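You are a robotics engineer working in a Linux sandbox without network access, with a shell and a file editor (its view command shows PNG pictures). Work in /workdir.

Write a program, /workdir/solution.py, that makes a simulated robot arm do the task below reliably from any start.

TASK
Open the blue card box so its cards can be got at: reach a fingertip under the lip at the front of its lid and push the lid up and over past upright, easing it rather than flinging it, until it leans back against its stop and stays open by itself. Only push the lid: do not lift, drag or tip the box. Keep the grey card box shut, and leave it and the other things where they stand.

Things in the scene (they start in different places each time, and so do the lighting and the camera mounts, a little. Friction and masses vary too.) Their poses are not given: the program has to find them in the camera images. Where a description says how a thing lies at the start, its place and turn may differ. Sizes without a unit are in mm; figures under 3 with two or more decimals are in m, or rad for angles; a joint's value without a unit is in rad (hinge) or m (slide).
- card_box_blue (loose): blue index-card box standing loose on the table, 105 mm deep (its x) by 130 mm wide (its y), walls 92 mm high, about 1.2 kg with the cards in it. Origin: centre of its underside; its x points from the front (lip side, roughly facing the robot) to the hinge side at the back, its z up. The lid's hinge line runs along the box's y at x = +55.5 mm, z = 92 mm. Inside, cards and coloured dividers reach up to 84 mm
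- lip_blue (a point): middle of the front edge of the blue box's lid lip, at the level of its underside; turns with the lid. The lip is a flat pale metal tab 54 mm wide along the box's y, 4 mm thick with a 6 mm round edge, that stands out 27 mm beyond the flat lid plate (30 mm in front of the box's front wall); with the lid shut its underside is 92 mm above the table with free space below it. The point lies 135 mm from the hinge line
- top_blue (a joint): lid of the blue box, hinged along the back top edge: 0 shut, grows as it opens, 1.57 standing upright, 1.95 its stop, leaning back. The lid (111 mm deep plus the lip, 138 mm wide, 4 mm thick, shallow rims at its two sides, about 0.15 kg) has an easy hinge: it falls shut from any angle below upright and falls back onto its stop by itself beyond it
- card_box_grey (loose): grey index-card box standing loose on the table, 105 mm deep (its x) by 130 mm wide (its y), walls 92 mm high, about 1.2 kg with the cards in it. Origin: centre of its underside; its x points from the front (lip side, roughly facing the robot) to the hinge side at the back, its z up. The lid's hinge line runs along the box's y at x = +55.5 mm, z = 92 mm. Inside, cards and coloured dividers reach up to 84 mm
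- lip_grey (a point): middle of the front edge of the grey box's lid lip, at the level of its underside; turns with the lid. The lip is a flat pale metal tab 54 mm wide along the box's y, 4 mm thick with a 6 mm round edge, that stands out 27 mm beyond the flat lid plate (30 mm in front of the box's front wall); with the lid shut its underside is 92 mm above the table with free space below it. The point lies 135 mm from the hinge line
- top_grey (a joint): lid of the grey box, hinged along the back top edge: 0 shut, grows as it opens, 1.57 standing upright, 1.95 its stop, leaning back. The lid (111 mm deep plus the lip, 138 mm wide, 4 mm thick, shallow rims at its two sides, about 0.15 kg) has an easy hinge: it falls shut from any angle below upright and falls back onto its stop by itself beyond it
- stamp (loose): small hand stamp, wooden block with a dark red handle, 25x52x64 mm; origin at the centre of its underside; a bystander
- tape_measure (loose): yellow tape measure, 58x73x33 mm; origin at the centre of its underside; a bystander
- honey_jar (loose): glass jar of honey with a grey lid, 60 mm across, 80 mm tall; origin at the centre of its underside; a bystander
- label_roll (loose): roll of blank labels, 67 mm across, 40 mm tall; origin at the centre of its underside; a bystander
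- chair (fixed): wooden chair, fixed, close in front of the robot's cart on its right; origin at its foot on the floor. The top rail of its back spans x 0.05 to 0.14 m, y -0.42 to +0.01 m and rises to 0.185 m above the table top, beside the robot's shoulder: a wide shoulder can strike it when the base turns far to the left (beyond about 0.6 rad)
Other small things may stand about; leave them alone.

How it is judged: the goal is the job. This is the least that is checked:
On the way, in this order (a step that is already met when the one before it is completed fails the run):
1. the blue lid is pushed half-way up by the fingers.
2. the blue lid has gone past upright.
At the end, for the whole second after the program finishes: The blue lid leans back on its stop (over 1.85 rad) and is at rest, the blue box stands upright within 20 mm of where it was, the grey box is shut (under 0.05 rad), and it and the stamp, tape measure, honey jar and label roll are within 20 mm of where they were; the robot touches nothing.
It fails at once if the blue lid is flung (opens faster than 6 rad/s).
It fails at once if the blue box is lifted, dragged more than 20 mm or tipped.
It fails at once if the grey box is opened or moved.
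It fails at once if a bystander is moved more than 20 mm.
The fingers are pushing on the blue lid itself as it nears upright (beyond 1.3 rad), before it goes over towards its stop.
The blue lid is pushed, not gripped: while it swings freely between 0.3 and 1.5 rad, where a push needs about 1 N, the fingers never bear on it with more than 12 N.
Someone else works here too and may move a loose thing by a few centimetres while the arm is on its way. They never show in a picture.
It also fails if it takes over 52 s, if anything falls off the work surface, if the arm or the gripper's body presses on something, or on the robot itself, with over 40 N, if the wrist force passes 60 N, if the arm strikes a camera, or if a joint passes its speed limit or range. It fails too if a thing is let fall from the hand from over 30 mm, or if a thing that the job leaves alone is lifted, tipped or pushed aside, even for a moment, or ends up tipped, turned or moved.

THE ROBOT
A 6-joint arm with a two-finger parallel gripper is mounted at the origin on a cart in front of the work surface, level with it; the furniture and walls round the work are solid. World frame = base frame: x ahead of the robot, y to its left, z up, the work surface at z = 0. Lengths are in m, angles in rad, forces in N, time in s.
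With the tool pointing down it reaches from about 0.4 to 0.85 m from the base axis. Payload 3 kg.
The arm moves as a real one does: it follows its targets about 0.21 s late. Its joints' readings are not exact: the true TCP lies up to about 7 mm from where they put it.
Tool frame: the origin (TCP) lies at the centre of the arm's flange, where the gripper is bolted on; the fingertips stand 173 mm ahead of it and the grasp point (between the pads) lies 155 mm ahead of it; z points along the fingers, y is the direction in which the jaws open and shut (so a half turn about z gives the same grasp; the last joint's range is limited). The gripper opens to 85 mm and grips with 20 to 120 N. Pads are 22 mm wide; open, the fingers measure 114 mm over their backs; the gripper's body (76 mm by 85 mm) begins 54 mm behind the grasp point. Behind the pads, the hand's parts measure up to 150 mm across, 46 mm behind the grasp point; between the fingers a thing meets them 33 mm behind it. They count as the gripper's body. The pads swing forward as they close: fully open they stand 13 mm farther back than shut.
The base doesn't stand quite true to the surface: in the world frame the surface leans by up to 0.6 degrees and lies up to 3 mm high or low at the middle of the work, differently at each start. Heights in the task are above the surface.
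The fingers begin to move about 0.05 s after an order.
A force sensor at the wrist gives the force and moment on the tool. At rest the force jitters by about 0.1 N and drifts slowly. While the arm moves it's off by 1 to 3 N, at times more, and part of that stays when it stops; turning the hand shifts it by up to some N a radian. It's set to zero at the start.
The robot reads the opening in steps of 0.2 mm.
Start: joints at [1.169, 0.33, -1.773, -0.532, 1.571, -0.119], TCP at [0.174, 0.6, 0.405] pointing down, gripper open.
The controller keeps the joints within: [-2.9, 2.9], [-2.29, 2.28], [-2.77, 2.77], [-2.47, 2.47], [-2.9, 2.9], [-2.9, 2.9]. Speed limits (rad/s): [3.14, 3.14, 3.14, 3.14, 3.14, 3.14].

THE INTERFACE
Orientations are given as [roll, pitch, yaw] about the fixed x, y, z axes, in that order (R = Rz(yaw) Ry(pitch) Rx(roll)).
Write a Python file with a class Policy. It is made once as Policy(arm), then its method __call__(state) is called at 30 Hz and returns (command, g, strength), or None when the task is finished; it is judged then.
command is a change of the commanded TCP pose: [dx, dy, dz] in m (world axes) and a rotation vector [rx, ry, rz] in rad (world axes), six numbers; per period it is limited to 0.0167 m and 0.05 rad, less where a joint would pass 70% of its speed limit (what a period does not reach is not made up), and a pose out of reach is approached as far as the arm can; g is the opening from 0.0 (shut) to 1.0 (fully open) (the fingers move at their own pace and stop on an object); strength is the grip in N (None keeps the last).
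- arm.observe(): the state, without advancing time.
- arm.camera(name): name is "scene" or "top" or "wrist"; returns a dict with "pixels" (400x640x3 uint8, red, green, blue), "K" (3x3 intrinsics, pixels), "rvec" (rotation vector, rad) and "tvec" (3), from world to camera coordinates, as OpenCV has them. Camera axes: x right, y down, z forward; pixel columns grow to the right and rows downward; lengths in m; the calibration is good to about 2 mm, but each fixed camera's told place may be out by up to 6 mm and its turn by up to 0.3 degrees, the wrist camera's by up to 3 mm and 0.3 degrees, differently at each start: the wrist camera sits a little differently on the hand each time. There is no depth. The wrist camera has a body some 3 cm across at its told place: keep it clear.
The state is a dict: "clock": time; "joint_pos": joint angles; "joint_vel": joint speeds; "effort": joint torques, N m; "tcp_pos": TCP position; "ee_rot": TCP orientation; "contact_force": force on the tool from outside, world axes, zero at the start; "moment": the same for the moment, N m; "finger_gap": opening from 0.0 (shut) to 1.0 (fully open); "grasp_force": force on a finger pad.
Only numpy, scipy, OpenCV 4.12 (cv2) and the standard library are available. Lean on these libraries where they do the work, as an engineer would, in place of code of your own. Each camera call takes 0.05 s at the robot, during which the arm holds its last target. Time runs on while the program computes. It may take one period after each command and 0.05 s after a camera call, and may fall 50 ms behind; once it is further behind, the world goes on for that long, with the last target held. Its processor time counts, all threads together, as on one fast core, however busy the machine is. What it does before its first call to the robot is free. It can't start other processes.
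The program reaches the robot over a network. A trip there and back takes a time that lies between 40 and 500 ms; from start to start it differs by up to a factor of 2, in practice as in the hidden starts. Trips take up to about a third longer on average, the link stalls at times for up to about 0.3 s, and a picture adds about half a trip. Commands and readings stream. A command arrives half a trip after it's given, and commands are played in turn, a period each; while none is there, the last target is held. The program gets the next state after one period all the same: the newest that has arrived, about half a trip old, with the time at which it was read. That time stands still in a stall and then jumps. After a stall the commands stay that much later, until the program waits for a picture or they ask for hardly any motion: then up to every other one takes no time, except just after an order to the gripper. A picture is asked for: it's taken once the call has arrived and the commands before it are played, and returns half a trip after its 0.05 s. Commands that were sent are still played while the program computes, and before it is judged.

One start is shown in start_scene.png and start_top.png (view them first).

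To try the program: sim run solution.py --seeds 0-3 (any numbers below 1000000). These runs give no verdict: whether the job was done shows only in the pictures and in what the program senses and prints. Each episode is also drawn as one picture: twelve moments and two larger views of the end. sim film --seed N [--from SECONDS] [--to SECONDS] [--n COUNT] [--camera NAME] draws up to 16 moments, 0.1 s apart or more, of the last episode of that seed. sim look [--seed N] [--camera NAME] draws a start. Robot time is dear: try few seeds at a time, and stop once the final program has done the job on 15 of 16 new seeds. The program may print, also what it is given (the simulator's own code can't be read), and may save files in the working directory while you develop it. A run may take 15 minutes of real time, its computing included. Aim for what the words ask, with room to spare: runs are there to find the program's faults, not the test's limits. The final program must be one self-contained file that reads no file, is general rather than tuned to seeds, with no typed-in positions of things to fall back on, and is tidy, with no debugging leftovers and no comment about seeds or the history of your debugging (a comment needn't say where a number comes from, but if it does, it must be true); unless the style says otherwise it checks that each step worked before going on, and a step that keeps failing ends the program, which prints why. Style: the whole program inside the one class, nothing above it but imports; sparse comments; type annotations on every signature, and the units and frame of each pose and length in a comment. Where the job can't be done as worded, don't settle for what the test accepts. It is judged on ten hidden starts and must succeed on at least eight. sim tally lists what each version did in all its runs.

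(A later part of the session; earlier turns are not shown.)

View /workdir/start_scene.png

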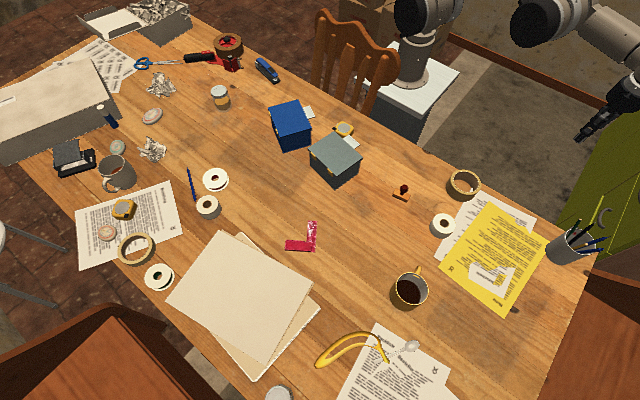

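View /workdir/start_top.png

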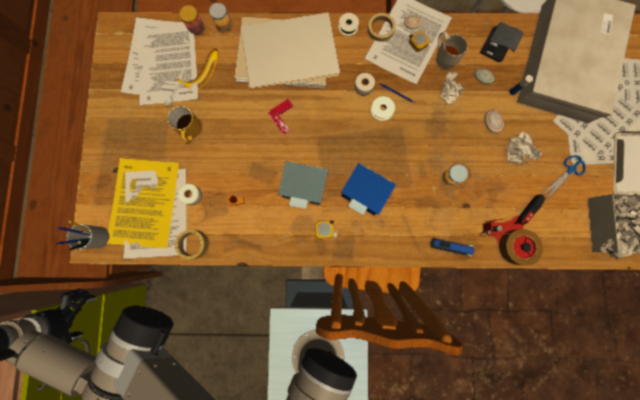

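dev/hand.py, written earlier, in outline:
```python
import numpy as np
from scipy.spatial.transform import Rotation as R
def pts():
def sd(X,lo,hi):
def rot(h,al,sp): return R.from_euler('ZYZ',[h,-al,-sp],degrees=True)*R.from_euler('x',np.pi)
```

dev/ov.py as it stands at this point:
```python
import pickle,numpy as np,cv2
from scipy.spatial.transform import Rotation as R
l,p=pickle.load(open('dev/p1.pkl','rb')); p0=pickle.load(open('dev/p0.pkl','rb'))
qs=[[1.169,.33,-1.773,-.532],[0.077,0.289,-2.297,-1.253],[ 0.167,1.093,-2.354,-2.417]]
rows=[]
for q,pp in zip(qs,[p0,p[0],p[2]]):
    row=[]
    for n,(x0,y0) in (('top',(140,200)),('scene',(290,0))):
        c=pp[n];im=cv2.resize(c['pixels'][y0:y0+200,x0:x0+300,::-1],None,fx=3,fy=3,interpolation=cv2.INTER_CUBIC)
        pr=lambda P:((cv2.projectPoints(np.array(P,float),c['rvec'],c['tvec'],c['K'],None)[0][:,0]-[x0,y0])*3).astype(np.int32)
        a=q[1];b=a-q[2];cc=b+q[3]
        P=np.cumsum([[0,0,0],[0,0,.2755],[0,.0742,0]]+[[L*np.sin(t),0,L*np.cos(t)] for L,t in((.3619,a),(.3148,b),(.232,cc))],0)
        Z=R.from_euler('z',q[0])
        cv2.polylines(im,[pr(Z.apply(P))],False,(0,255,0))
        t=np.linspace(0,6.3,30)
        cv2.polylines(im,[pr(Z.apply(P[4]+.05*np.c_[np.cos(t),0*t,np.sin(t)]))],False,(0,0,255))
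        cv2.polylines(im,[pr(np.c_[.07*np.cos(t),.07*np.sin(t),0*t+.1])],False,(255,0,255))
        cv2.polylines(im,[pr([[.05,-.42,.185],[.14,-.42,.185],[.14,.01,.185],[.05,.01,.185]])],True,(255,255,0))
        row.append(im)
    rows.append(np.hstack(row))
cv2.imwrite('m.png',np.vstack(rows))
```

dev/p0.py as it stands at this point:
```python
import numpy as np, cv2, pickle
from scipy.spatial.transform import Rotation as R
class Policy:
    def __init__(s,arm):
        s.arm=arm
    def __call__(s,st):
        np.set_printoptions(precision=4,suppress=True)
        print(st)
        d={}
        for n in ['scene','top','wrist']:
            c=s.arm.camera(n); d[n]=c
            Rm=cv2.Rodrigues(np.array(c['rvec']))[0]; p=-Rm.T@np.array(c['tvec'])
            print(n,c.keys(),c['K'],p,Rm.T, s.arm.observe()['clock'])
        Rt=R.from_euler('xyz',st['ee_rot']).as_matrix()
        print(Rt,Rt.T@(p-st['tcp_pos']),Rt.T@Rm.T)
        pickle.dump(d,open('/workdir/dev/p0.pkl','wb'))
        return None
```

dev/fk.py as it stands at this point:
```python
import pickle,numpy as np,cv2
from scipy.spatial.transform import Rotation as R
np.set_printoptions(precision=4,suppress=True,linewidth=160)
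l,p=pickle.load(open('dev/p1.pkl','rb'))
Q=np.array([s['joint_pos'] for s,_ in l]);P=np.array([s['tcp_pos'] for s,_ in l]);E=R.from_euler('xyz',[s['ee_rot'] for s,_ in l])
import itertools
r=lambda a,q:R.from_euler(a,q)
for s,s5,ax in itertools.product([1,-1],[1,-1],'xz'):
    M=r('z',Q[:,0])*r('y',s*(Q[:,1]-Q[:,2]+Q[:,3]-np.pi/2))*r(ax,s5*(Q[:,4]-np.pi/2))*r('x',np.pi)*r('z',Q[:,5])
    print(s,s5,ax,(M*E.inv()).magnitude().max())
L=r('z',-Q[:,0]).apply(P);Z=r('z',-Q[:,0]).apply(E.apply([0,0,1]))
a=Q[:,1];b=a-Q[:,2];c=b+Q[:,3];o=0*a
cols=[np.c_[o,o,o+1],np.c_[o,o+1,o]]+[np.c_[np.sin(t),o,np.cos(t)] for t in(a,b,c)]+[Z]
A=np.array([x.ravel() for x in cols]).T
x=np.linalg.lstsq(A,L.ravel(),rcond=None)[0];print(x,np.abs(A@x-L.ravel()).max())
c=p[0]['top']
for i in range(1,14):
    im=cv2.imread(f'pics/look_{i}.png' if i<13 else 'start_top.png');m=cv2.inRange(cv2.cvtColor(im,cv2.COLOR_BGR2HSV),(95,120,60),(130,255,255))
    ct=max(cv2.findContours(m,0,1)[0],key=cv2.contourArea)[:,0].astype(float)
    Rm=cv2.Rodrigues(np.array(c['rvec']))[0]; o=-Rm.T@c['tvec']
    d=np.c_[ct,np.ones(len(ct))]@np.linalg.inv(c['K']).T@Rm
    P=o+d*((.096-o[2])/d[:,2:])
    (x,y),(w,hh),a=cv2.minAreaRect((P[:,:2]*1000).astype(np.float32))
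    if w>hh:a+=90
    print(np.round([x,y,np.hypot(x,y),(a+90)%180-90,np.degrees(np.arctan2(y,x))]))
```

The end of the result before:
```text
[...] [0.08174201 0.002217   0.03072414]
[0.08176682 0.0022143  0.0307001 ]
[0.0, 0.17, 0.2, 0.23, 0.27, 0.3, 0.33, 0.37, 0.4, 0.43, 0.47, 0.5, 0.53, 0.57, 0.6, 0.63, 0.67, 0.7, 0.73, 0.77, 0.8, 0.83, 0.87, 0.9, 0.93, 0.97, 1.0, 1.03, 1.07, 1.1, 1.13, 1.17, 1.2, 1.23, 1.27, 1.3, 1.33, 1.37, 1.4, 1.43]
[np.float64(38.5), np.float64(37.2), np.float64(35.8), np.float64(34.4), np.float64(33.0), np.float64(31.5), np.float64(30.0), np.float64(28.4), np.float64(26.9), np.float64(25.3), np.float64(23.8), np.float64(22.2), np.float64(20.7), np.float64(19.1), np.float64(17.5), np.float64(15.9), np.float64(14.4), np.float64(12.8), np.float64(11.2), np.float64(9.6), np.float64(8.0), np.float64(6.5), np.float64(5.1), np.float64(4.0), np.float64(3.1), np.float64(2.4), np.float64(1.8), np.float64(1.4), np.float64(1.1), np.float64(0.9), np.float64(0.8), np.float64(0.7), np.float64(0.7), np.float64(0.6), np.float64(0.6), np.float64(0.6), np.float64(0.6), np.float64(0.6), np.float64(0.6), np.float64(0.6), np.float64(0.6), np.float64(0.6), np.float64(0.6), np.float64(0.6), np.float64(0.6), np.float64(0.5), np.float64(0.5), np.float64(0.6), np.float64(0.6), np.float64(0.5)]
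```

```bash
cd /workdir; cat > dev/swing.py <<'E'
import sys;sys.path.insert(0,'dev')
from hand import *
for h,x,y,z in((0,-66,0,64),(20,-67.5,-2,63),(40,-69,-10,62),(55,-69,-15,60),(65,-70,-16,59),(75,-72,-16,59)):
    Rr=rot(h,42,.6*h);Q=Rr.apply(P-[11,0,0]);print('h',h,'tip',(Rr.apply([-11,0,0])+[x,y,z]).round(0),'contact z,s,hook',np.round(contact(Q+[x,y,0])))
    u=np.array([np.cos(np.radians(h)),np.sin(np.radians(h)),0])
    print('  descent clearance',min(min(sd(Q+[x,y,zz]-32*u,[-55.5,-69,0],[55,69,96]).min(),sd(Q+[x,y,zz]-32*u,[-82.5,-27,91],[55,27,97]).min()) for zz in range(z,130,4)).round(1), 'inserted',sd(Q+[x,y,z],[-82.5,-27,91],[55,27,97]).min().round(1),sd(Q+[x,y,z],[-55.5,-69,84],[55,69,96]).min().round(1))
    r0=np.hypot(55.5-x,92-z);a0=np.arctan2(z-92,55.5-x);o=[]
    for a in (-.15,-.05,.1,.3,.5,.8,1.1,1.4,1.55,1.75):
        r=np.interp(a,[.4,1.1],[r0,121]);yy=np.interp(a,[.4,1.1],[y,y/2]);X=Q+[55.5-r*np.cos(a),yy,92+r*np.sin(a)]
        for th in np.arange(a+.6,-.01,-.005):
            L=R.from_euler('y',-th).apply(X-[55.5,0,92]);d=np.minimum(sd(L,[-138,-27,-.5],[-111,27,4]),sd(L,[-111,-69,0],[0,69,4]));d=np.minimum(d,sd(L,[-111,-69,-9],[0,-66,4]))
            if d.min()<.3:break
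        i=d.argmin();hook=np.minimum(L[:,0]+138,27-abs(L[:,1]))[P[:,2]>-5].max()
        o.append(f"{a}:th{th:.2f} s{-P[i,2]:.0f} k{hook:.0f} b{d[P[:,2]<-37].min():.0f}")
    print('  ',' | '.join(o))
E
python3 dev/swing.py
```

```text
h 0 tip [-74.  -0.  57.] contact z,s,hook [73. 24. 16.]
  descent clearance 15.5 inserted 2.8 21.2
   -0.15:th-0.01 s22 k15 b12 | -0.05:th0.06 s20 k14 b15 | 0.1:th0.18 s16 k14 b19 | 0.3:th0.35 s14 k14 b21 | 0.5:th0.54 s14 k14 b22 | 0.8:th0.81 s14 k15 b22 | 1.1:th1.11 s0 k23 b22 | 1.4:th1.41 s0 k27 b24 | 1.55:th1.56 s0 k27 b25 | 1.75:th1.76 s0 k27 b28
h 20 tip [-76.  -3.  56.] contact z,s,hook [72. 28. 17.]
  descent clearance 13.6 inserted 0.8 22.1
   -0.15:th-0.01 s26 k14 b8 | -0.05:th0.06 s22 k14 b11 | 0.1:th0.19 s20 k14 b14 | 0.3:th0.36 s16 k14 b17 | 0.5:th0.54 s16 k14 b18 | 0.8:th0.82 s18 k17 b18 | 1.1:th1.11 s0 k23 b16 | 1.4:th1.42 s0 k27 b20 | 1.55:th1.57 s0 k27 b22 | 1.75:th1.77 s0 k27 b26
h 40 tip [-78. -11.  55.] contact z,s,hook [58. 38. 14.]
  descent clearance 11.6 inserted -0.7 21.7
   -0.15:th-0.01 s26 k13 b8 | -0.05:th0.07 s24 k12 b11 | 0.1:th0.19 s20 k12 b14 | 0.3:th0.36 s18 k12 b17 | 0.5:th0.55 s18 k13 b17 | 0.8:th0.83 s20 k16 b16 | 1.1:th1.12 s0 k21 b14 | 1.4:th1.43 s0 k25 b17 | 1.55:th1.58 s0 k27 b19 | 1.75:th1.78 s0 k27 b22
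h 55 tip [-78. -17.  54.] contact z,s,hook [53. 40. 13.]
  descent clearance 11.5 inserted -0.2 15.5
   -0.15:th0.00 s24 k11 b10 | -0.05:th0.07 s22 k10 b13 | 0.1:th0.19 s18 k10 b16 | 0.3:th0.37 s16 k10 b18 | 0.5:th0.56 s18 k11 b18 | 0.8:th0.84 s18 k15 b16 | 1.1:th1.13 s16 k18 b13 | 1.4:th1.43 s0 k22 b15 | 1.55:th1.59 s0 k23 b16 | 1.75:th1.79 s0 k23 b19
h 65 tip [-79. -19.  53.] contact z,s,hook [69. 26. 11.]
  descent clearance 13.0 inserted 2.4 9.9
   -0.15:th0.00 s22 k10 b11 | -0.05:th0.08 s22 k9 b13 | 0.1:th0.19 s18 k9 b17 | 0.3:th0.37 s16 k9 b19 | 0.5:th0.56 s16 k11 b19 | 0.8:th0.85 s20 k14 b16 | 1.1:th1.14 s14 k17 b13 | 1.4:th1.44 s0 k20 b14 | 1.55:th1.59 s0 k21 b15 | 1.75:th1.80 s0 k22 b18
h 75 tip [-81. -20.  54.] contact z,s,hook [67. 26. 10.]
  descent clearance 14.5 inserted 2.5 5.7
   -0.15:th0.00 s22 k9 b8 | -0.05:th0.07 s20 k8 b10 | 0.1:th0.19 s16 k8 b15 | 0.3:th0.38 s16 k8 b19 | 0.5:th0.56 s14 k9 b19 | 0.8:th0.87 s20 k14 b15 | 1.1:th1.16 s16 k18 b12 | 1.4:th1.45 s14 k19 b13 | 1.55:th1.59 s0 k20 b14 | 1.75:th1.80 s0 k21 b16
```

```bash
cd /workdir; sed -i 's/^for h,x,y,z in.*/for h,x,y,z in((0,-67,0,70),(20,-68,-2,69),(40,-69,-9,68),(55,-68.5,-14,66),(65,-69,-15,65),(75,-71,-15,65)):/; s/rot(h,42/rot(h,46/' dev/swing.py; python3 dev/swing.py
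```

```text
h 0 tip [-75.  -0.  62.] contact z,s,hook [77. 20. 16.]
  descent clearance 16.5 inserted 4.3 18.1
   -0.15:th-0.01 s22 k15 b12 | -0.05:th0.05 s18 k14 b17 | 0.1:th0.17 s16 k14 b19 | 0.3:th0.35 s14 k14 b21 | 0.5:th0.53 s14 k14 b22 | 0.8:th0.81 s0 k16 b23 | 1.1:th1.11 s0 k24 b22 | 1.4:th1.41 s0 k27 b24 | 1.55:th1.56 s0 k27 b26 | 1.75:th1.76 s0 k27 b29
h 20 tip [-76.  -2.  61.] contact z,s,hook [76. 24. 16.]
  descent clearance 14.0 inserted 4.0 19.1
   -0.15:th-0.01 s26 k15 b8 | -0.05:th0.05 s22 k15 b11 | 0.1:th0.18 s20 k15 b14 | 0.3:th0.35 s18 k14 b16 | 0.5:th0.54 s16 k15 b17 | 0.8:th0.81 s18 k17 b17 | 1.1:th1.11 s0 k24 b16 | 1.4:th1.42 s0 k27 b20 | 1.55:th1.57 s0 k27 b23 | 1.75:th1.77 s0 k27 b27
h 40 tip [-77. -10.  61.] contact z,s,hook [74. 26. 14.]
  descent clearance 11.1 inserted 2.5 19.3
   -0.15:th-0.01 s26 k14 b7 | -0.05:th0.06 s24 k14 b10 | 0.1:th0.19 s22 k13 b13 | 0.3:th0.36 s18 k13 b16 | 0.5:th0.55 s20 k14 b16 | 0.8:th0.82 s18 k16 b15 | 1.1:th1.12 s0 k22 b14 | 1.4:th1.43 s0 k26 b17 | 1.55:th1.58 s0 k27 b19 | 1.75:th1.78 s0 k27 b22
h 55 tip [-77. -16.  59.] contact z,s,hook [72. 26. 13.]
  descent clearance 10.6 inserted 2.2 15.9
   -0.15:th0.00 s26 k13 b9 | -0.05:th0.08 s22 k12 b11 | 0.1:th0.20 s22 k12 b14 | 0.3:th0.37 s18 k12 b16 | 0.5:th0.56 s18 k12 b17 | 0.8:th0.83 s20 k15 b15 | 1.1:th1.12 s16 k19 b13 | 1.4:th1.43 s0 k23 b14 | 1.55:th1.59 s0 k24 b16 | 1.75:th1.79 s0 k24 b19
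h 65 tip [-78. -17.  59.] contact z,s,hook [69. 24. 12.]
  descent clearance 12.0 inserted 1.4 9.7
   -0.15:th0.02 s26 k12 b9 | -0.05:th0.09 s22 k12 b11 | 0.1:th0.21 s20 k11 b14 | 0.3:th0.38 s18 k11 b17 | 0.5:th0.57 s18 k12 b17 | 0.8:th0.85 s20 k15 b15 | 1.1:th1.14 s14 k18 b12 | 1.4:th1.44 s0 k21 b14 | 1.55:th1.59 s0 k22 b15 | 1.75:th1.80 s0 k22 b17
h 75 tip [-80. -18.  59.] contact z,s,hook [67. 26. 12.]
  descent clearance 13.7 inserted 1.0 4.7
   -0.15:th0.01 s22 k11 b6 | -0.05:th0.09 s22 k11 b8 | 0.1:th0.21 s20 k11 b11 | 0.3:th0.38 s16 k10 b16 | 0.5:th0.57 s18 k12 b17 | 0.8:th0.86 s20 k15 b15 | 1.1:th1.15 s16 k18 b11 | 1.4:th1.45 s16 k19 b13 | 1.55:th1.59 s0 k20 b14 | 1.75:th1.80 s0 k22 b15
```

```bash
cd /workdir; cat > solution.py <<'E'
from typing import Generator, Optional

import cv2
import numpy as np
from scipy.optimize import least_squares
from scipy.spatial import cKDTree
from scipy.spatial.transform import Rotation, Slerp


class Policy:
    """Opens the blue card box by pushing its lip round the hinge with the shut, slanted fingers.

    Lengths are in m, angles in rad, forces in N, times in s. Frames:
      world: the robot's base; tool: at the flange, z along the fingers, x towards the camera;
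      box: middle of the underside, x towards the hinge, z up; lid: as box when shut, but on the hinge.
    A box pose is [x, y, z, yaw] in the world. The point steered is the "nail", the fingertips' top edge.
    """

    Steps = Generator[np.ndarray, None, None]
    CheckedSteps = Generator[np.ndarray, None, bool]

    class Failure(Exception):
        """A fault that ends the program."""

    RATE = 30.0
    ATTEMPTS = 4
    LAST_START = 30.0  # s; an attempt begun later would run out of time
    FORCE_LIMIT = 8.0  # N, change of the wrist force within one move
    SHIFT_LIMIT = 0.008  # m, shift of the lip in the world that calls for a new plan

    # Solids are (x range, y range, z range), m.
    BODY = ((-0.0525, 0.0525), (-0.065, 0.065), (0.0, 0.092))  # box frame
    LID = (((-0.111, 0.0), (-0.069, 0.069), (0.0, 0.004)),  # lid frame: plate and rims
           ((-0.111, -0.01), (-0.069, -0.066), (-0.01, 0.0)),
           ((-0.111, -0.01), (0.066, 0.069), (-0.01, 0.0)))
    HINGE = np.array([0.0555, 0.0, 0.092])  # m, box frame
    LIP = np.array([-0.0795, 0.0, 0.092])  # m, box frame, lid shut
    LID_TOP = 0.096  # m, box frame z
    CHAIR_CORNER = np.array([0.15, 0.01, 0.185])  # m, world; the chair's back lies below it on all axes

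    # Arm, m: shoulder height, sideways offset of the arm's plane, then the links from the shoulder out.
    SHOULDER, OFFSET, UPPER_ARM, FOREARM, WRIST, FLANGE = 0.2755, 0.0742, 0.3619, 0.3148, 0.232, 0.0535
    NAIL = np.array([0.011, 0.0, 0.173])  # m, tool frame
    HAND = np.array([[0.0, 0.0, 0.128, 0.025], [0.0, 0.0, 0.075, 0.045],  # spheres: centre, radius;
                     [0.0, 0.05, 0.09, 0.018], [0.0, -0.05, 0.09, 0.018]])  # m, tool frame

    SLANT = 0.80  # rad, fingers from the vertical
    TWIST = 0.6  # turn about the fingers per unit of heading; keeps the knuckles off the lid
    # Per heading of the fingers (rad, from the box's x): the nail's place under the lip (m, box frame).
    HOOKS = np.array([[0.00, -0.067, 0.000, 0.069],
                      [0.35, -0.068, -0.002, 0.068],
                      [0.70, -0.069, -0.009, 0.066],
                      [0.96, -0.069, -0.014, 0.064],
                      [1.13, -0.070, -0.015, 0.063],
                      [1.30, -0.072, -0.016, 0.062]])
    LOOKOUT = np.array([-0.045, 0.0, 0.21])  # m, box frame: nail while the wrist camera views the box
    STANDOFF = 0.032  # m, back from the hook along the heading, where the fingers go down
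    HOVER = 0.135  # m, box frame z of the nail before it goes down
    PUSH_RADIUS = 0.121  # m, nail from the hinge line once the lid is steep
    CHECK_ANGLE, SLOW_ANGLE, END_ANGLE = 0.45, 1.35, 1.74  # rad, nail about the hinge

    def __init__(self, arm: object) -> None:
        self.arm = arm
        self.state = arm.observe()
        self.tcp = np.array(self.state["tcp_pos"])  # commanded; m, world
        self.rot = Rotation.from_euler("xyz", self.state["ee_rot"])  # commanded; tool to world
        self.box = np.zeros(4)
        self.steps = self._run()

    def __call__(self, state: dict) -> Optional[tuple[np.ndarray, float, float]]:
        self.state = state
        try:
            return next(self.steps), 0.0, 20.0
        except StopIteration:
            print("The blue box is open.")
        except self.Failure as reason:
            print(f"Stopped: {reason}.")
        return None

    # ---- The job

    def _run(self) -> Steps:
        self.box = self._find_box("top")
        neighbours = self._find_neighbours()
        for _ in range(self.ATTEMPTS):
            if self.state["clock"] > self.LAST_START:
                raise self.Failure("no time is left for another attempt")
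            yield from self._travel([self.LOOKOUT], Rotation.from_euler("x", np.pi), 0.25)
            self.box = self._find_box("wrist")
            heading = self._choose_heading(neighbours)
            if (yield from self._reach_under(heading)) and (yield from self._push_over(heading)):
                return
        raise self.Failure(f"the lid is not open after {self.ATTEMPTS} attempts")

    def _reach_under(self, heading: float) -> CheckedSteps:
        hand = self._hand(heading)
        hover, low, hook = self._approach(heading)
        yield from self._travel([hover], hand, 0.12)
        if not self._box_stayed(fit_height=True):
            return False
        if (yield from self._feel([low], hand, 0.05)) and self._box_stayed(fit_height=False):
            if (yield from self._feel([hook], hand, 0.025)):
                return True
            yield from self._travel([low], hand, 0.05)
        yield from self._travel([self._nail() + hover - low], hand, 0.1)
        return False

    def _push_over(self, heading: float) -> CheckedSteps:
        hand = self._hand(heading)
        hover, low, hook = self._approach(heading)
        start = self._angle(hook)
        free = yield from self._feel(self._arc(hook, start, self.CHECK_ANGLE), hand, 0.035)
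        if free and self._lid_angle() < self.CHECK_ANGLE / 2:
            print("The lid did not rise with the fingers.")
            return False
        for begin, end, speed in ((self.CHECK_ANGLE, self.SLOW_ANGLE, 0.06),
                                  (self.SLOW_ANGLE, self.END_ANGLE, 0.022)):
            free = free and (yield from self._feel(self._arc(hook, begin, end), hand, speed))
        if not free:
            way_down = self._arc(hook, self._angle(self._nail()), start)
            for leg in (way_down, [low], [hover]):
                yield from self._travel(leg, hand, 0.06)
            return False
        yield from self._travel([self.LOOKOUT], self._hand(heading, self.SLANT / 2), 0.1)
        angle = self._lid_angle()
        if 0.2 < angle < 1.85:
            raise self.Failure(f"the lid stands at {angle:.2f} rad, short of its stop")
        if angle <= 0.2:
            print("The lid fell shut again.")
        return angle > 0.2

    def _box_stayed(self, fit_height: bool) -> bool:
        """Refines the box pose with the wrist camera, unless the box has been moved."""
        seen, match = self._fit_box(self._view("wrist"), self.box, fit_height)
        shift = np.linalg.norm(self._to_world(seen, self.LIP) - self._to_world(self.box, self.LIP))
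        if match < 0.5 or shift > self.SHIFT_LIMIT or abs(seen[3] - self.box[3]) > 0.06:
            print("The box is not where it was; looking again.")
            return False
        self.box = seen
        return True

    # ---- Planning

    @staticmethod
    def _to_world(box: np.ndarray, points: np.ndarray) -> np.ndarray:
        """Box frame to world, m."""
        return Rotation.from_euler("z", box[3]).apply(points) + box[:3]

    def _nail(self) -> np.ndarray:
        """The commanded nail; m, box frame."""
        return Rotation.from_euler("z", -self.box[3]).apply(self.tcp + self.rot.apply(self.NAIL) - self.box[:3])

    def _hand(self, heading: float, slant: float = SLANT) -> Rotation:
        """Tool to box frame, for fingers slanting towards the heading."""
        lean = Rotation.from_euler("ZYZ", [heading, -slant, -self.TWIST * heading])
        return lean * Rotation.from_euler("x", np.pi)

    def _approach(self, heading: float) -> np.ndarray:
        """The nail above, before and under the lip; m, box frame."""
        hook = np.array([np.interp(abs(heading), self.HOOKS[:, 0], axis) for axis in self.HOOKS.T[1:]])
        hook[1] *= np.sign(heading)
        low = hook - self.STANDOFF * np.array([np.cos(heading), np.sin(heading), 0.0])
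        return np.array([[low[0], low[1], self.HOVER], low, hook])

    def _angle(self, point: np.ndarray) -> float:
        """The angle about the hinge of a point (m, box frame), counted as the lid's is."""
        return float(np.arctan2(point[2] - self.HINGE[2], self.HINGE[0] - point[0]))

    def _arc(self, hook: np.ndarray, begin: float, end: float) -> np.ndarray:
        """The nail's path round the hinge, which edges in to the middle of the lip; m, box frame."""
        angles = np.linspace(begin, end, 20)
        inward = np.interp(angles, [0.6, 1.3], [0.0, 1.0])
        radii = (1 - inward) * np.linalg.norm((hook - self.HINGE)[::2]) + inward * self.PUSH_RADIUS
        return self.HINGE + np.c_[-radii * np.cos(angles), hook[1] * (1 - inward / 2), radii * np.sin(angles)]

    def _choose_heading(self, neighbours: cKDTree) -> float:
        """The heading nearest to head-on that leaves room; near the base the hand can only slant sideways."""
        headings = np.linspace(-self.HOOKS[-1, 0], self.HOOKS[-1, 0], 53)
        room = np.array([self._room(heading, neighbours) for heading in headings])
        best = np.argmax(np.minimum(room, 0.02) - 0.003 * headings ** 2 - 0.004 * headings ** 6)
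        if room[best] < 0.0:
            raise self.Failure("there is no room to get a finger under the lip")
        return float(headings[best])

    def _room(self, heading: float, neighbours: cKDTree) -> float:
        """The least room (m) that hand and arm have over the whole push."""
        approach = self._approach(heading)
        path = np.vstack([approach, self._arc(approach[2], self._angle(approach[2]), self.END_ANGLE)])
        rot = Rotation.from_euler("z", self.box[3]) * self._hand(heading)
        tcp = self._to_world(self.box, path) - rot.apply(self.NAIL)
        spheres = tcp[:3, None] + rot.apply(self.HAND[:, :3])
        beside = neighbours.query(spheres[..., :2])[0]
        above = np.maximum(spheres[..., 2] - self.box[2] - self.LID_TOP, 0.0)
        return min((np.hypot(beside, above) - self.HAND[:, 3]).min(), self._arm_room(tcp, rot))

    def _arm_room(self, tcp: np.ndarray, rot: Rotation) -> float:
        """The least room (m) to the chair and to the limits of joints 3 and 4, for TCP places (m, world)."""
        along = rot.apply([0.0, 0.0, 1.0])
        x, y, z = (tcp - self.FLANGE * along).T
        reach = np.sqrt(x ** 2 + y ** 2 - self.OFFSET ** 2)
        base = Rotation.from_euler("z", (np.arctan2(y, x) - np.arctan2(self.OFFSET, reach))[:, None])
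        ahead, _, up = base.inv().apply(along).T
        pitch = np.arctan2(ahead, -up)
        # Joint 4 from the shoulder, in the arm's plane; m.
        out, rise = reach - self.WRIST * np.cos(pitch), z - self.WRIST * np.sin(pitch) - self.SHOULDER
        upper, fore = self.UPPER_ARM, self.FOREARM
        elbow = np.arccos(np.clip((out ** 2 + rise ** 2 - upper ** 2 - fore ** 2) / (2 * upper * fore), -1, 1))
        shoulder = np.arctan2(out, rise) - np.arctan2(fore * np.sin(elbow), upper + fore * np.cos(elbow))
        wrist = shoulder + elbow + pitch - np.pi / 2
        # Joint 4's housing is a drum of radius 0.05 m; these are points on its axis, m, world.
        drum = np.array([base.apply(np.c_[out, np.full_like(out, side), rise + self.SHOULDER])
                         for side in (-0.07, 0.01, 0.09)])
        chair = np.linalg.norm(np.maximum(drum - self.CHAIR_CORNER, 0.0), axis=-1) - 0.05
        return min(chair.min(), out.min() - 0.13, fore * (2.77 - elbow.max()), self.WRIST * (2.47 - wrist.max()))

    # ---- Motion

    def _follow(self, path: np.ndarray | list, hand: Rotation, speed: float) -> Steps:
        """Takes the nail along a path (m, box frame) at a mean speed (m/s) and waits until it has arrived."""
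        x, y, z = np.vstack([self.tcp + self.rot.apply(self.NAIL), self._to_world(self.box, np.array(path))]).T
        length = np.r_[0.0, np.cumsum(np.linalg.norm(np.diff([x, y, z]), axis=0))]
        polar = np.hypot(x, y), np.arctan2(y, x), z  # long moves swing round the base
        goal = Rotation.from_euler("z", self.box[3]) * hand
        turn = Slerp([0.0, 1.0], Rotation.concatenate([self.rot, goal]))
        duration = max(length[-1] / speed, (goal * self.rot.inv()).magnitude() / 0.45, 0.4)
        for share in np.sin(np.linspace(0.0, np.pi / 2, int(duration * self.RATE) + 1)[1:]) ** 2:
            radius, bearing, height = (np.interp(share * length[-1], length, axis) for axis in polar)
            rot = turn(share)
            tcp = np.array([radius * np.cos(bearing), radius * np.sin(bearing), height]) - rot.apply(self.NAIL)
            command = np.r_[tcp - self.tcp, (rot * self.rot.inv()).as_rotvec()]
            self.tcp, self.rot = tcp, rot
            yield command
        for _ in range(int(2.5 * self.RATE)):
            near = np.linalg.norm(self.state["tcp_pos"] - self.tcp) < 0.003
            if near and np.abs(self.state["joint_vel"]).max() < 0.04:
                return
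            yield np.zeros(6)
        raise self.Failure("the arm does not reach its target")

    def _travel(self, path: np.ndarray | list, hand: Rotation, speed: float) -> Steps:
        yield from self._follow(path, hand, speed)

    def _feel(self, path: np.ndarray | list, hand: Rotation, speed: float) -> CheckedSteps:
        """Travels a path (m, box frame), but breaks off if the hand meets resistance."""
        rest = np.array(self.state["contact_force"])
        for command in self._travel(path, hand, speed):
            yield command
            if np.linalg.norm(self.state["contact_force"] - rest) > self.FORCE_LIMIT:
                print("The hand met resistance; backing off.")
                return False
        return True

    # ---- Vision

    def _view(self, name: str) -> dict:
        """A picture, with the outline (pixels) of its largest blue patch added."""
        view = dict(self.arm.camera(name))
        red, green, blue = cv2.split(cv2.blur(view["pixels"], (3, 3)).astype(np.float32))
        mask = ((blue - red > 0.22 * (blue + red) + 4) & (blue > green)).astype(np.uint8)
        patches = cv2.findContours(mask, cv2.RETR_EXTERNAL, cv2.CHAIN_APPROX_NONE)[0]
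        patch = max(patches, key=cv2.contourArea, default=None)
        if patch is None or cv2.contourArea(patch) < 500:
            raise self.Failure(f"the {name} camera shows no blue box")
        outline = patch[::1 + len(patch) // 250, 0].astype(float)
        inside = ((outline > 0) & (outline < np.array(mask.shape[::-1]) - 1)).all(axis=1)
        view["outline"] = outline[inside]
        return view

    def _on_lid_level(self, view: dict, pixels: np.ndarray) -> np.ndarray:
        """Where the pixels' rays cross the level of a shut lid; x and y, m, world."""
        rot = cv2.Rodrigues(view["rvec"])[0]
        eye = -rot.T @ view["tvec"]
        rays = np.c_[pixels, np.ones(len(pixels))] @ np.linalg.inv(view["K"]).T @ rot
        return eye[:2] + rays[:, :2] * (self.LID_TOP - eye[2]) / rays[:, 2:]

    def _misfit(self, view: dict, box: np.ndarray, lid_angle: float) -> np.ndarray:
        """How far (pixels) each point of the outline lies outside the silhouette of the modelled box."""
        solids = np.array([self.BODY, *self.LID])
        corners = solids[:, np.arange(3), np.indices((2, 2, 2)).reshape(3, 8).T].reshape(-1, 3)
        corners[8:] = Rotation.from_euler("y", lid_angle).apply(corners[8:]) + self.HINGE
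        pixels = cv2.projectPoints(self._to_world(box, corners), view["rvec"], view["tvec"], view["K"], None)[0]
        distances = []
        for solid in pixels.reshape(-1, 8, 2):
            hull = solid[cv2.convexHull(solid.astype(np.float32), returnPoints=False)[:, 0]]
            normals = (np.roll(hull, -1, axis=0) - hull)[:, ::-1] * [1.0, -1.0]
            normals /= np.linalg.norm(normals, axis=1, keepdims=True)
            distances.append((view["outline"] @ normals.T - (hull * normals).sum(axis=1)).max(axis=1))
        return np.min(distances, axis=0) + 0.7  # the outline's pixels lie just inside the true edge

    def _fit_box(self, view: dict, guess: np.ndarray, fit_height: bool) -> tuple[np.ndarray, float]:
        """The pose of the shut box near a guess, and the share of the outline that it explains."""
        axes = np.eye(4)[[0, 1, 2, 3] if fit_height else [0, 1, 3]] * [0.01, 0.01, 0.01, 0.1]

        def misfit(step: np.ndarray) -> np.ndarray:
            return self._misfit(view, guess + step @ axes, 0.0)

        step = np.zeros(len(axes))
        for scale in (6.0, 1.0):
            step = least_squares(misfit, step, loss="cauchy", f_scale=scale, ftol=1e-4, max_nfev=30).x
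        return guess + step @ axes, float(np.mean(np.abs(misfit(step)) < 2.5))

    def _find_box(self, name: str) -> np.ndarray:
        """The pose of the shut box, from a camera that sees it from above."""
        for _ in range(3):
            view = self._view(name)
            outline = self._on_lid_level(view, view["outline"])
            centre, sides, degrees = cv2.minAreaRect(outline.astype(np.float32))
            yaw = np.radians((degrees + 45) % 90 - 45)
            for turn in (yaw, yaw - np.copysign(np.pi / 2, yaw)):
                box, match = self._fit_box(view, np.array([*centre, 0.0, turn]), name == "wrist")
                if match > 0.7 and abs(box[2]) < 0.02:
                    return box
        raise self.Failure(f"the blue patch in the {name} camera does not look like the shut box")

    def _find_neighbours(self) -> cKDTree:
        """Points (x and y, m, world) that cover the grey box and any other grey thing as large."""
        view = self.arm.camera("top")
        grey = cv2.inRange(cv2.cvtColor(view["pixels"], cv2.COLOR_RGB2HSV), (0, 0, 50), (180, 95, 255))
        labels = cv2.connectedComponents(cv2.morphologyEx(grey, cv2.MORPH_OPEN, np.ones((5, 5), np.uint8)))[1]
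        large = np.unique(labels[cv2.erode(grey, np.ones((19, 19), np.uint8)) > 0])
        pixels = 2 * np.argwhere(np.isin(labels[::2, ::2], large))[:, ::-1]
        return cKDTree(self._on_lid_level(view, pixels))

    def _lid_angle(self) -> float:
        """The lid's angle that best explains the wrist camera's picture."""
        view = self._view("wrist")
        angles = np.arange(0.0, 2.1, 0.025)
        costs = [np.log1p(self._misfit(view, self.box, angle) ** 2 / 9).mean() for angle in angles]
        return float(angles[np.argmin(costs)])
E
python3 - <<'E'
s=open('/workdir/solution.py').read()
s=s.replace('''    def _travel(self, path: np.ndarray | list, hand: Rotation, speed: float) -> Steps:
        yield from self._follow(path, hand, speed)

''','').replace('def _follow','def _travel').replace("centre, sides, degrees","centre, _, degrees")
open('/workdir/solution.py','w').write(s)
E
cat > dev/wrap.py <<'E'

import pickle,time
Base=Policy
class Policy(Base):
    def __init__(s,arm):
        np.set_printoptions(precision=4,suppress=True,linewidth=150)
        s.log=[];s.views=[];s.key=None;Base.__init__(s,arm)
    def __call__(s,st):
        r=Base.__call__(s,st);s.log.append((st,s.tcp.copy(),s.box.copy()))
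        if r is None or len(s.log)==100000:
            q=np.array([l[0]['joint_pos'] for l in s.log]);print('qmin',q.min(0).round(2),s.key)
            pickle.dump((s.log,s.views),open(f'/workdir/dev/log_{s.key}.pkl','wb'))
        return r
    def _fit_box(s,v,g,f):
        b,m=Base._fit_box(s,v,g,f);print(f"{s.state['clock']:.1f} fit",b,round(m,2));s.views.append((v,b,0.))
        s.key=s.key or f"{b[0]*1e3:.0f}_{b[1]*1e3:.0f}"
        return b,m
    def _view(s,n):
        s.lv=Base._view(s,n);return s.lv
    def _lid_angle(s):
        a=Base._lid_angle(s);print(f"{s.state['clock']:.1f} lid {a:.2f}");s.views.append((s.lv,s.box,a));return a
    def _choose_heading(s,n):
        h=Base._choose_heading(s,n);print('heading',round(h,2),'room',round(s._room(h,n),3));return h
    def _feel(s,p,h,v):
        i=len(s.log);r=yield from Base._feel(s,p,h,v)
        F=np.array([l[0]['contact_force'] for l in s.log[i:]]);print(f"dF {np.linalg.norm(F-F[0],axis=1).max():.1f}",end='; ');return r
E
cat > dev/show.py <<'E'
import sys,pickle,cv2,numpy as np
sys.path.insert(0,'.')
from solution import *
P=Policy.__new__(Policy)
def draw(v,b,a):
    im=v['pixels'][...,::-1].copy()
    solids=np.array([P.BODY,*P.LID]);c=solids[:,np.arange(3),np.indices((2,2,2)).reshape(3,8).T].reshape(-1,3)
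    c[8:]=Rotation.from_euler('y',a).apply(c[8:])+P.HINGE
    px=cv2.projectPoints(P._to_world(b,c),v['rvec'],v['tvec'],v['K'],None)[0].reshape(-1,8,2)
    for s in px: cv2.polylines(im,[cv2.convexHull(s.round().astype(np.int32))],True,(0,255,0))
    for x,y in v['outline'].astype(int): cv2.circle(im,(x,y),1,(0,0,255))
    return im
if __name__=='__main__':
    ims=[]
    for k in sys.argv[1:]: ims+=[draw(*x) for x in pickle.load(open(f'dev/log_{k}.pkl','rb'))[1]]
    while len(ims)%3: ims.append(ims[0]*0)
    cv2.imwrite('m.png',np.vstack([np.hstack(ims[i:i+3]) for i in range(0,len(ims),3)]))
E
cat > dev/off.py <<'E'
import sys,time;sys.path.insert(0,'dev')
from show import *
np.set_printoptions(precision=4,suppress=True)
l,p=pickle.load(open('dev/p1.pkl','rb'));p0=pickle.load(open('dev/p0.pkl','rb'))
class A:
    def camera(s,n): return s.d[n]
P.arm=A();P.arm.d=p0;P.box=P._find_box('top');print(P.box);n=P._find_neighbours();t=time.time();print(P._choose_heading(n),time.time()-t)
P.arm.d=p[0];print(P._find_box('wrist'))
for q in p:
    P.arm.d=q;t=time.time();print(P._fit_box(P._view('wrist'),P.box,True),time.time()-t,P._fit_box(P._view('wrist'),P.box+[.03,.02,0,.1],False),P._lid_angle())
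for i in range(1,14):
    P.arm.d={'top':dict(p0['top'],pixels=cv2.imread(f'pics/look_{i}.png' if i<13 else 'start_top.png')[...,::-1].copy())}
    P.box=P._find_box('top');n=P._find_neighbours();h=P._choose_heading(n);D=n.data;m=(abs(D[:,0]-.58)<.2)&(abs(D[:,1])<.4)
    print(i-1,P.box,round(h,2),round(P._room(h,n),3),m.sum(),D[m].mean(0))
E
python3 dev/off.py
```

```text
[ 0.6369  0.0533  0.     -0.3663]
-0.30000000000000004 0.014336347579956055
[ 0.635   0.053   0.0048 -0.3771]
(array([ 0.635 ,  0.053 ,  0.0048, -0.3771]), 1.0) 0.016856908798217773 (array([ 0.6368,  0.0534,  0.    , -0.3845]), 0.7668161434977578) 0.05
(array([ 0.6355,  0.0525,  0.0041, -0.3775]), 0.8313253012048193) 0.018669605255126953 (array([ 0.6387,  0.0527,  0.    , -0.3813]), 0.6144578313253012) 0.07500000000000001
(array([ 0.6357,  0.052 ,  0.0054, -0.3734]), 0.6608187134502924) 0.0274045467376709 (array([ 0.6389,  0.0535,  0.    , -0.3758]), 0.38596491228070173) 0.05
0 [ 0.6369  0.0533  0.     -0.3663] -0.3 0.023 430 [ 0.6118 -0.225 ]
1 [ 0.63   -0.2701  0.      0.291 ] 0.55 0.028 442 [0.5146 0.2027]
2 [0.6073 0.1419 0.     0.0878] -0.7 0.026 414 [ 0.5643 -0.0516]
Traceback (most recent call last):
  File "/workdir/dev/off.py", line 13, in <module>
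    P.box=P._find_box('top');n=P._find_neighbours();h=P._choose_heading(n);D=n.data;m=(abs(D[:,0]-.58)<.2)&(abs(D[:,1])<.4)
          ~~~~~~~~~~~^^^^^^^
  File "/workdir/solution.py", line 310, in _find_box
    raise self.Failure(f"the blue patch in the {name} camera does not look like the shut box")
solution.Policy.Failure: the blue patch in the top camera does not look like the shut box
```

```bash
cd /workdir; cat > dev/off2.py <<'E'
import sys,time;sys.path.insert(0,'dev')
from show import *
l,p=pickle.load(open('dev/p1.pkl','rb'));p0=pickle.load(open('dev/p0.pkl','rb'))
class A:
    def camera(s,n): return s.d[n]
P.arm=A();ims=[]
for q in p:
    P.arm.d=q;v=P._view('wrist');b,m=P._fit_box(v,np.array([.635,.053,0,-.37]),True);ims.append(draw(v,b,0))
for i in (2,4,5):
    P.arm.d={'top':dict(p0['top'],pixels=cv2.imread(f'pics/look_{i}.png')[...,::-1].copy())}
    v=P._view('top');c=P._on_lid_level(v,v['outline']).mean(0);b,m=P._fit_box(v,np.r_[c,0,0],False);print(b,m);x,y=v['outline'].mean(0).astype(int)
    ims.append(cv2.resize(np.hstack([draw(dict(v,outline=v['outline'][::4]),b,0)[y-50:y+50,x-40:x+40],v['pixels'][y-50:y+50,x-40:x+40,::-1]]),None,fx=4,fy=4,interpolation=0))
cv2.imwrite('m.png',np.vstack([np.hstack(ims[i:i+3]) for i in range(0,len(ims),3)]))
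E
python3 dev/off2.py
```

View /workdir/m.png

```text
[ 0.62998271 -0.27011949  0.          0.29104526] 0.9655172413793104
[ 0.56334232 -0.2848016   0.         -0.35566539] 0.6549295774647887
[ 0.58551964  0.25612459  0.         -0.06129177] 0.9261744966442953
```

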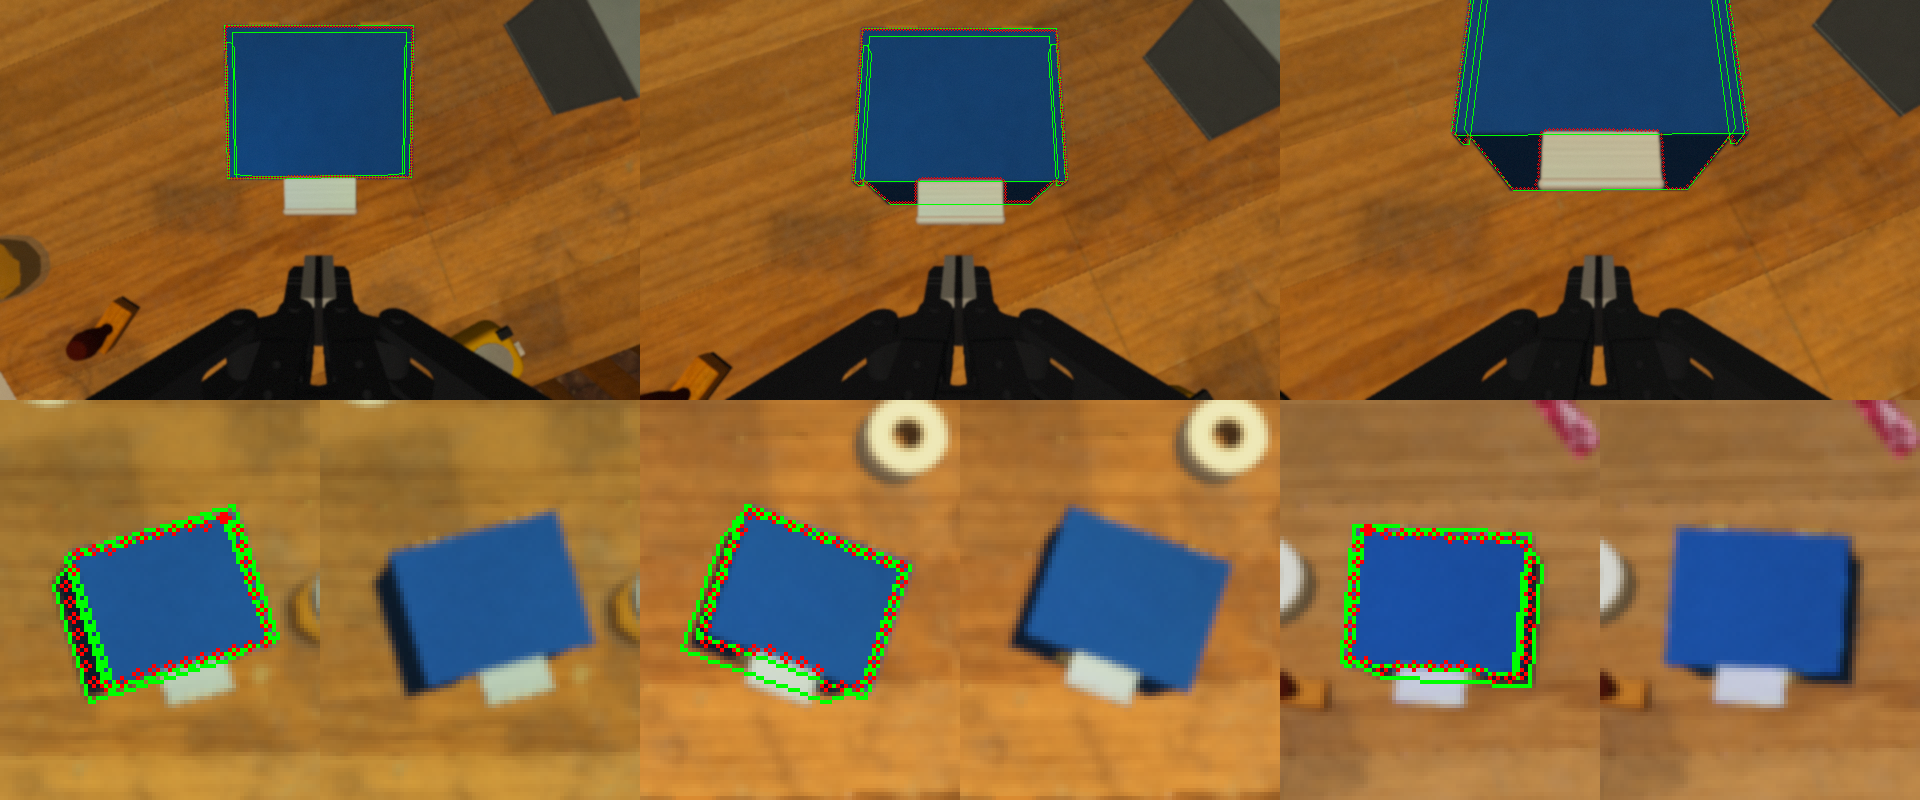

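```bash
cd /workdir; python3 - <<'E'
s=open('/workdir/solution.py').read()
def rep(a,b):
    global s
    assert a in s,a
    s=s.replace(a,b)
rep('''# lid frame: plate and rims''','# lid frame: plate, rims, lip')
rep('''(0.066, 0.069), (-0.01, 0.0)))''','''(0.066, 0.069), (-0.01, 0.0)),
           ((-0.138, -0.110), (-0.027, 0.027), (0.0, 0.004)))''')
rep('''        mask = ((blue - red > 0.22 * (blue + red) + 4) & (blue > green)).astype(np.uint8)
''','''        tint = blue - red
        core = ((tint > 0.22 * (blue + red) + 4) & (blue > green)).astype(np.uint8)
        # A blurred edge lies where the tint is half-way between those of its two sides.
        window = np.ones((7, 7), np.uint8)
        bluer = 2 * tint > cv2.dilate(tint, window) + cv2.erode(tint, window)
        mask = core | (cv2.dilate(core, np.ones((5, 5), np.uint8)) & bluer)
''')
rep('''        return np.min(distances, axis=0) + 0.7  # the outline's pixels lie just inside the true edge
''','''        past_blue, into_lip = np.min(distances[:-1], axis=0), -distances[-1]
        nearer = np.where(np.abs(past_blue) < np.abs(into_lip), past_blue, into_lip)
        return nearer + 0.5  # the outline's pixels lie just inside the true edge
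''')
rep("lies outside the silhouette of the modelled box","lies outside the modelled box's blue patch")
rep('''            for turn in (yaw, yaw - np.copysign(np.pi / 2, yaw)):
                box, match = self._fit_box(view, np.array([*centre, 0.0, turn]), name == "wrist")
                if match > 0.7 and abs(box[2]) < 0.02:
                    return box
''','''            fits = [self._fit_box(view, np.array([*centre, 0.0, turn]), fit_height=name == "wrist")
                    for turn in (yaw, yaw - np.copysign(np.pi / 2, yaw))]
            box, match = max(fits, key=lambda fit: fit[1])
            if match > 0.6 and abs(box[2]) < 0.02:
                return box
''')
open('/workdir/solution.py','w').write(s)
E
python3 dev/off.py; cat solution.py dev/wrap.py > dev/t.py; sim run dev/t.py --seeds 0
```

```text
[ 0.6391  0.0529  0.     -0.3756]
-0.30000000000000004 0.013602972030639648
[ 0.6345  0.0533  0.0068 -0.3793]
(array([ 0.6345,  0.0533,  0.0068, -0.3793]), 1.0) 0.017781496047973633 (array([ 0.6377,  0.0538,  0.    , -0.3833]), 0.6160714285714286) 0.05
(array([ 0.6343,  0.053 ,  0.0061, -0.3765]), 1.0) 0.019855022430419922 (array([ 0.6379,  0.0496,  0.    , -0.3831]), 0.5684210526315789) 0.0
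(array([ 0.6341,  0.0527,  0.0061, -0.3696]), 0.9885714285714285) 0.020470619201660156 (array([ 0.6382,  0.0542,  0.    , -0.3676]), 0.5657142857142857) 0.0
0 [ 0.6391  0.0529  0.     -0.376 ] -0.3 0.028 430 [ 0.6118 -0.225 ]
1 [ 0.63   -0.2698  0.      0.251 ] 0.6 0.029 442 [0.5146 0.2027]
2 [0.6101 0.143  0.     0.1021] -0.7 0.023 414 [ 0.5643 -0.0516]
3 [ 0.5648 -0.2882  0.     -0.3565] -1.05 0.022 410 [0.5543 0.0102]
4 [ 0.5852  0.2563  0.     -0.0531] -0.3 0.029 443 [ 0.6077 -0.2138]
5 [ 0.6343 -0.1903  0.      0.1269] 0.8 0.026 411 [0.6274 0.1028]
6 [0.5943 0.1114 0.     0.1941] -0.9 0.021 432 [ 0.6531 -0.1374]
7 [ 0.617  -0.1846  0.     -0.6361] -0.45 0.036 461 [0.5598 0.242 ]
8 [0.5102 0.1607 0.     0.1681] -1.1 0.026 416 [ 0.5925 -0.2676]
9 [ 0.6195 -0.1093  0.      0.153 ] 0.9 0.031 418 [0.5715 0.2097]
10 [ 0.606   0.0953  0.     -0.0915] -0.6 0.026 420 [ 0.5725 -0.2771]
11 [ 0.6236  0.0641  0.     -0.0981] -0.65 0.035 419 [ 0.5676 -0.1821]
seed 0: stopped at 0.18 s: the program stopped with an error, or used up its computing time (0.18 s)
  peaks (forces smoothed over 0.04 s; joint_speed as a share of its limit): {'wrist_N': 0.01, 'joint_speed': 0.0}
  printed:
    Traceback (most recent call last):
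      File "/workdir/dev/t.py", line 344, in __call__
        r=Base.__call__(s,st);s.log.append((st,s.tcp.copy(),s.box.copy()))
      File "/workdir/dev/t.py", line 74, in __call__
        return next(self.steps), 0.0, 20.0
               ~~~~^^^^^^^^^^^^
      File "/workdir/dev/t.py", line 84, in _run
        self.box = self._find_box("top")
                   ~~~~~~~~~~~~~~^^^^^^^
      File "/workdir/dev/t.py", line 314, in _find_box
        fits = [self._fit_box(view, np.array([*centre, 0.0, turn]), fit_height=name == "wrist")
                ~~~~~~~~~~~~~^^^^^^^^^^^^^^^^^^^^^^^^^^^^^^^^^^^^^^^^^^^^^^^^^^^^^^^^^^^^^^^^^^
    TypeError: Policy._fit_box() got an unexpected keyword argument 'fit_height'
1 run
Traceback (most recent call last):
  File "/workdir/dev/off.py", line 13, in <module>
    P.box=P._find_box('top');n=P._find_neighbours();h=P._choose_heading(n);D=n.data;m=(abs(D[:,0]-.58)<.2)&(abs(D[:,1])<.4)
                                                      ~~~~~~~~~~~~~~~~~^^^
  File "/workdir/solution.py", line 183, in _choose_heading
    raise self.Failure("there is no room to get a finger under the lip")
solution.Policy.Failure: there is no room to get a finger under the lip
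```

```bash
cd /workdir; sed -i 's/def _fit_box(s,v,g,f):/def _fit_box(s,v,g,fit_height):/; s/Base._fit_box(s,v,g,f)/Base._fit_box(s,v,g,fit_height)/' dev/wrap.py
cat > dev/off3.py <<'E'
import sys,time;sys.path.insert(0,'dev')
from show import *
np.set_printoptions(precision=4,suppress=True)
p0=pickle.load(open('dev/p0.pkl','rb'))
class A:
    def camera(s,n): return s.d[n]
P.arm=A();P.arm.d={'top':dict(p0['top'],pixels=cv2.imread('start_top.png')[...,::-1].copy())}
P.box=P._find_box('top');n=P._find_neighbours();print(P.box)
D=n.data;m=(abs(D[:,0]-.55)<.25)&(abs(D[:,1])<.4);print(D[m].min(0),D[m].max(0))
far=cKDTree([[9,9]])
for h in np.arange(-1.3,1.31,.1): print(round(h,2),round(P._room(h,n),3),round(P._room(h,far),3))
E
python3 dev/off3.py; cat solution.py dev/wrap.py > dev/t.py; sim run dev/t.py --seeds 0
```

```text
[ 0.5369 -0.144   0.     -0.5326]
[ 0.4789 -0.0112] [0.619  0.1335]
-1.3 -0.016 0.118
-1.2 -0.016 0.091
-1.1 -0.017 0.065
-1.0 -0.015 0.041
-0.9 -0.016 0.023
-0.8 -0.014 0.007
-0.7 -0.008 -0.008
-0.6 -0.02 -0.02
-0.5 -0.05 -0.05
-0.4 -0.083 -0.083
-0.3 -0.11 -0.11
-0.2 -0.132 -0.132
-0.1 -0.15 -0.15
0.0 -0.163 -0.163
0.1 -0.174 -0.174
0.2 -0.18 -0.18
0.3 -0.182 -0.182
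0.4 -0.18 -0.18
0.5 -0.174 -0.174
0.6 -0.162 -0.162
0.7 -0.144 -0.144
0.8 -0.119 -0.119
0.9 -0.085 -0.085
1.0 -0.05 -0.05
1.1 -0.05 -0.05
1.2 -0.05 -0.05
1.3 -0.027 -0.027
seed 0: ran (19.76 s)
  peaks (forces smoothed over 0.04 s; joint_speed as a share of its limit): {'wrist_N': 1.31, 'joint_speed': 0.46}
  printed:
    0.0 fit [ 0.6391  0.0529  0.     -0.3756] 1.0
    0.0 fit [0.6398 0.061  0.     0.7534] 0.61
    4.2 fit [ 0.6345  0.0531  0.0072 -0.3761] 1.0
    4.2 fit [0.6271 0.0709 0.0059 1.1931] 0.59
    heading -0.3 room 0.027
    6.5 fit [ 0.6346  0.0529  0.0045 -0.3763] 0.97
    dF 2.0; 8.3 fit [ 0.6353  0.0521  0.0045 -0.3786] 1.0
    dF 1.5; dF 2.3; 12.3 lid 0.45
    dF 3.3; dF 1.2; 18.2 lid 1.93
    The blue box is open.
    qmin [-0.    0.28 -2.34 -2.36  0.93 -0.12] 639_53
seed 0 drawn, picture: /workdir/pics/film_4_0.png
1 run
```

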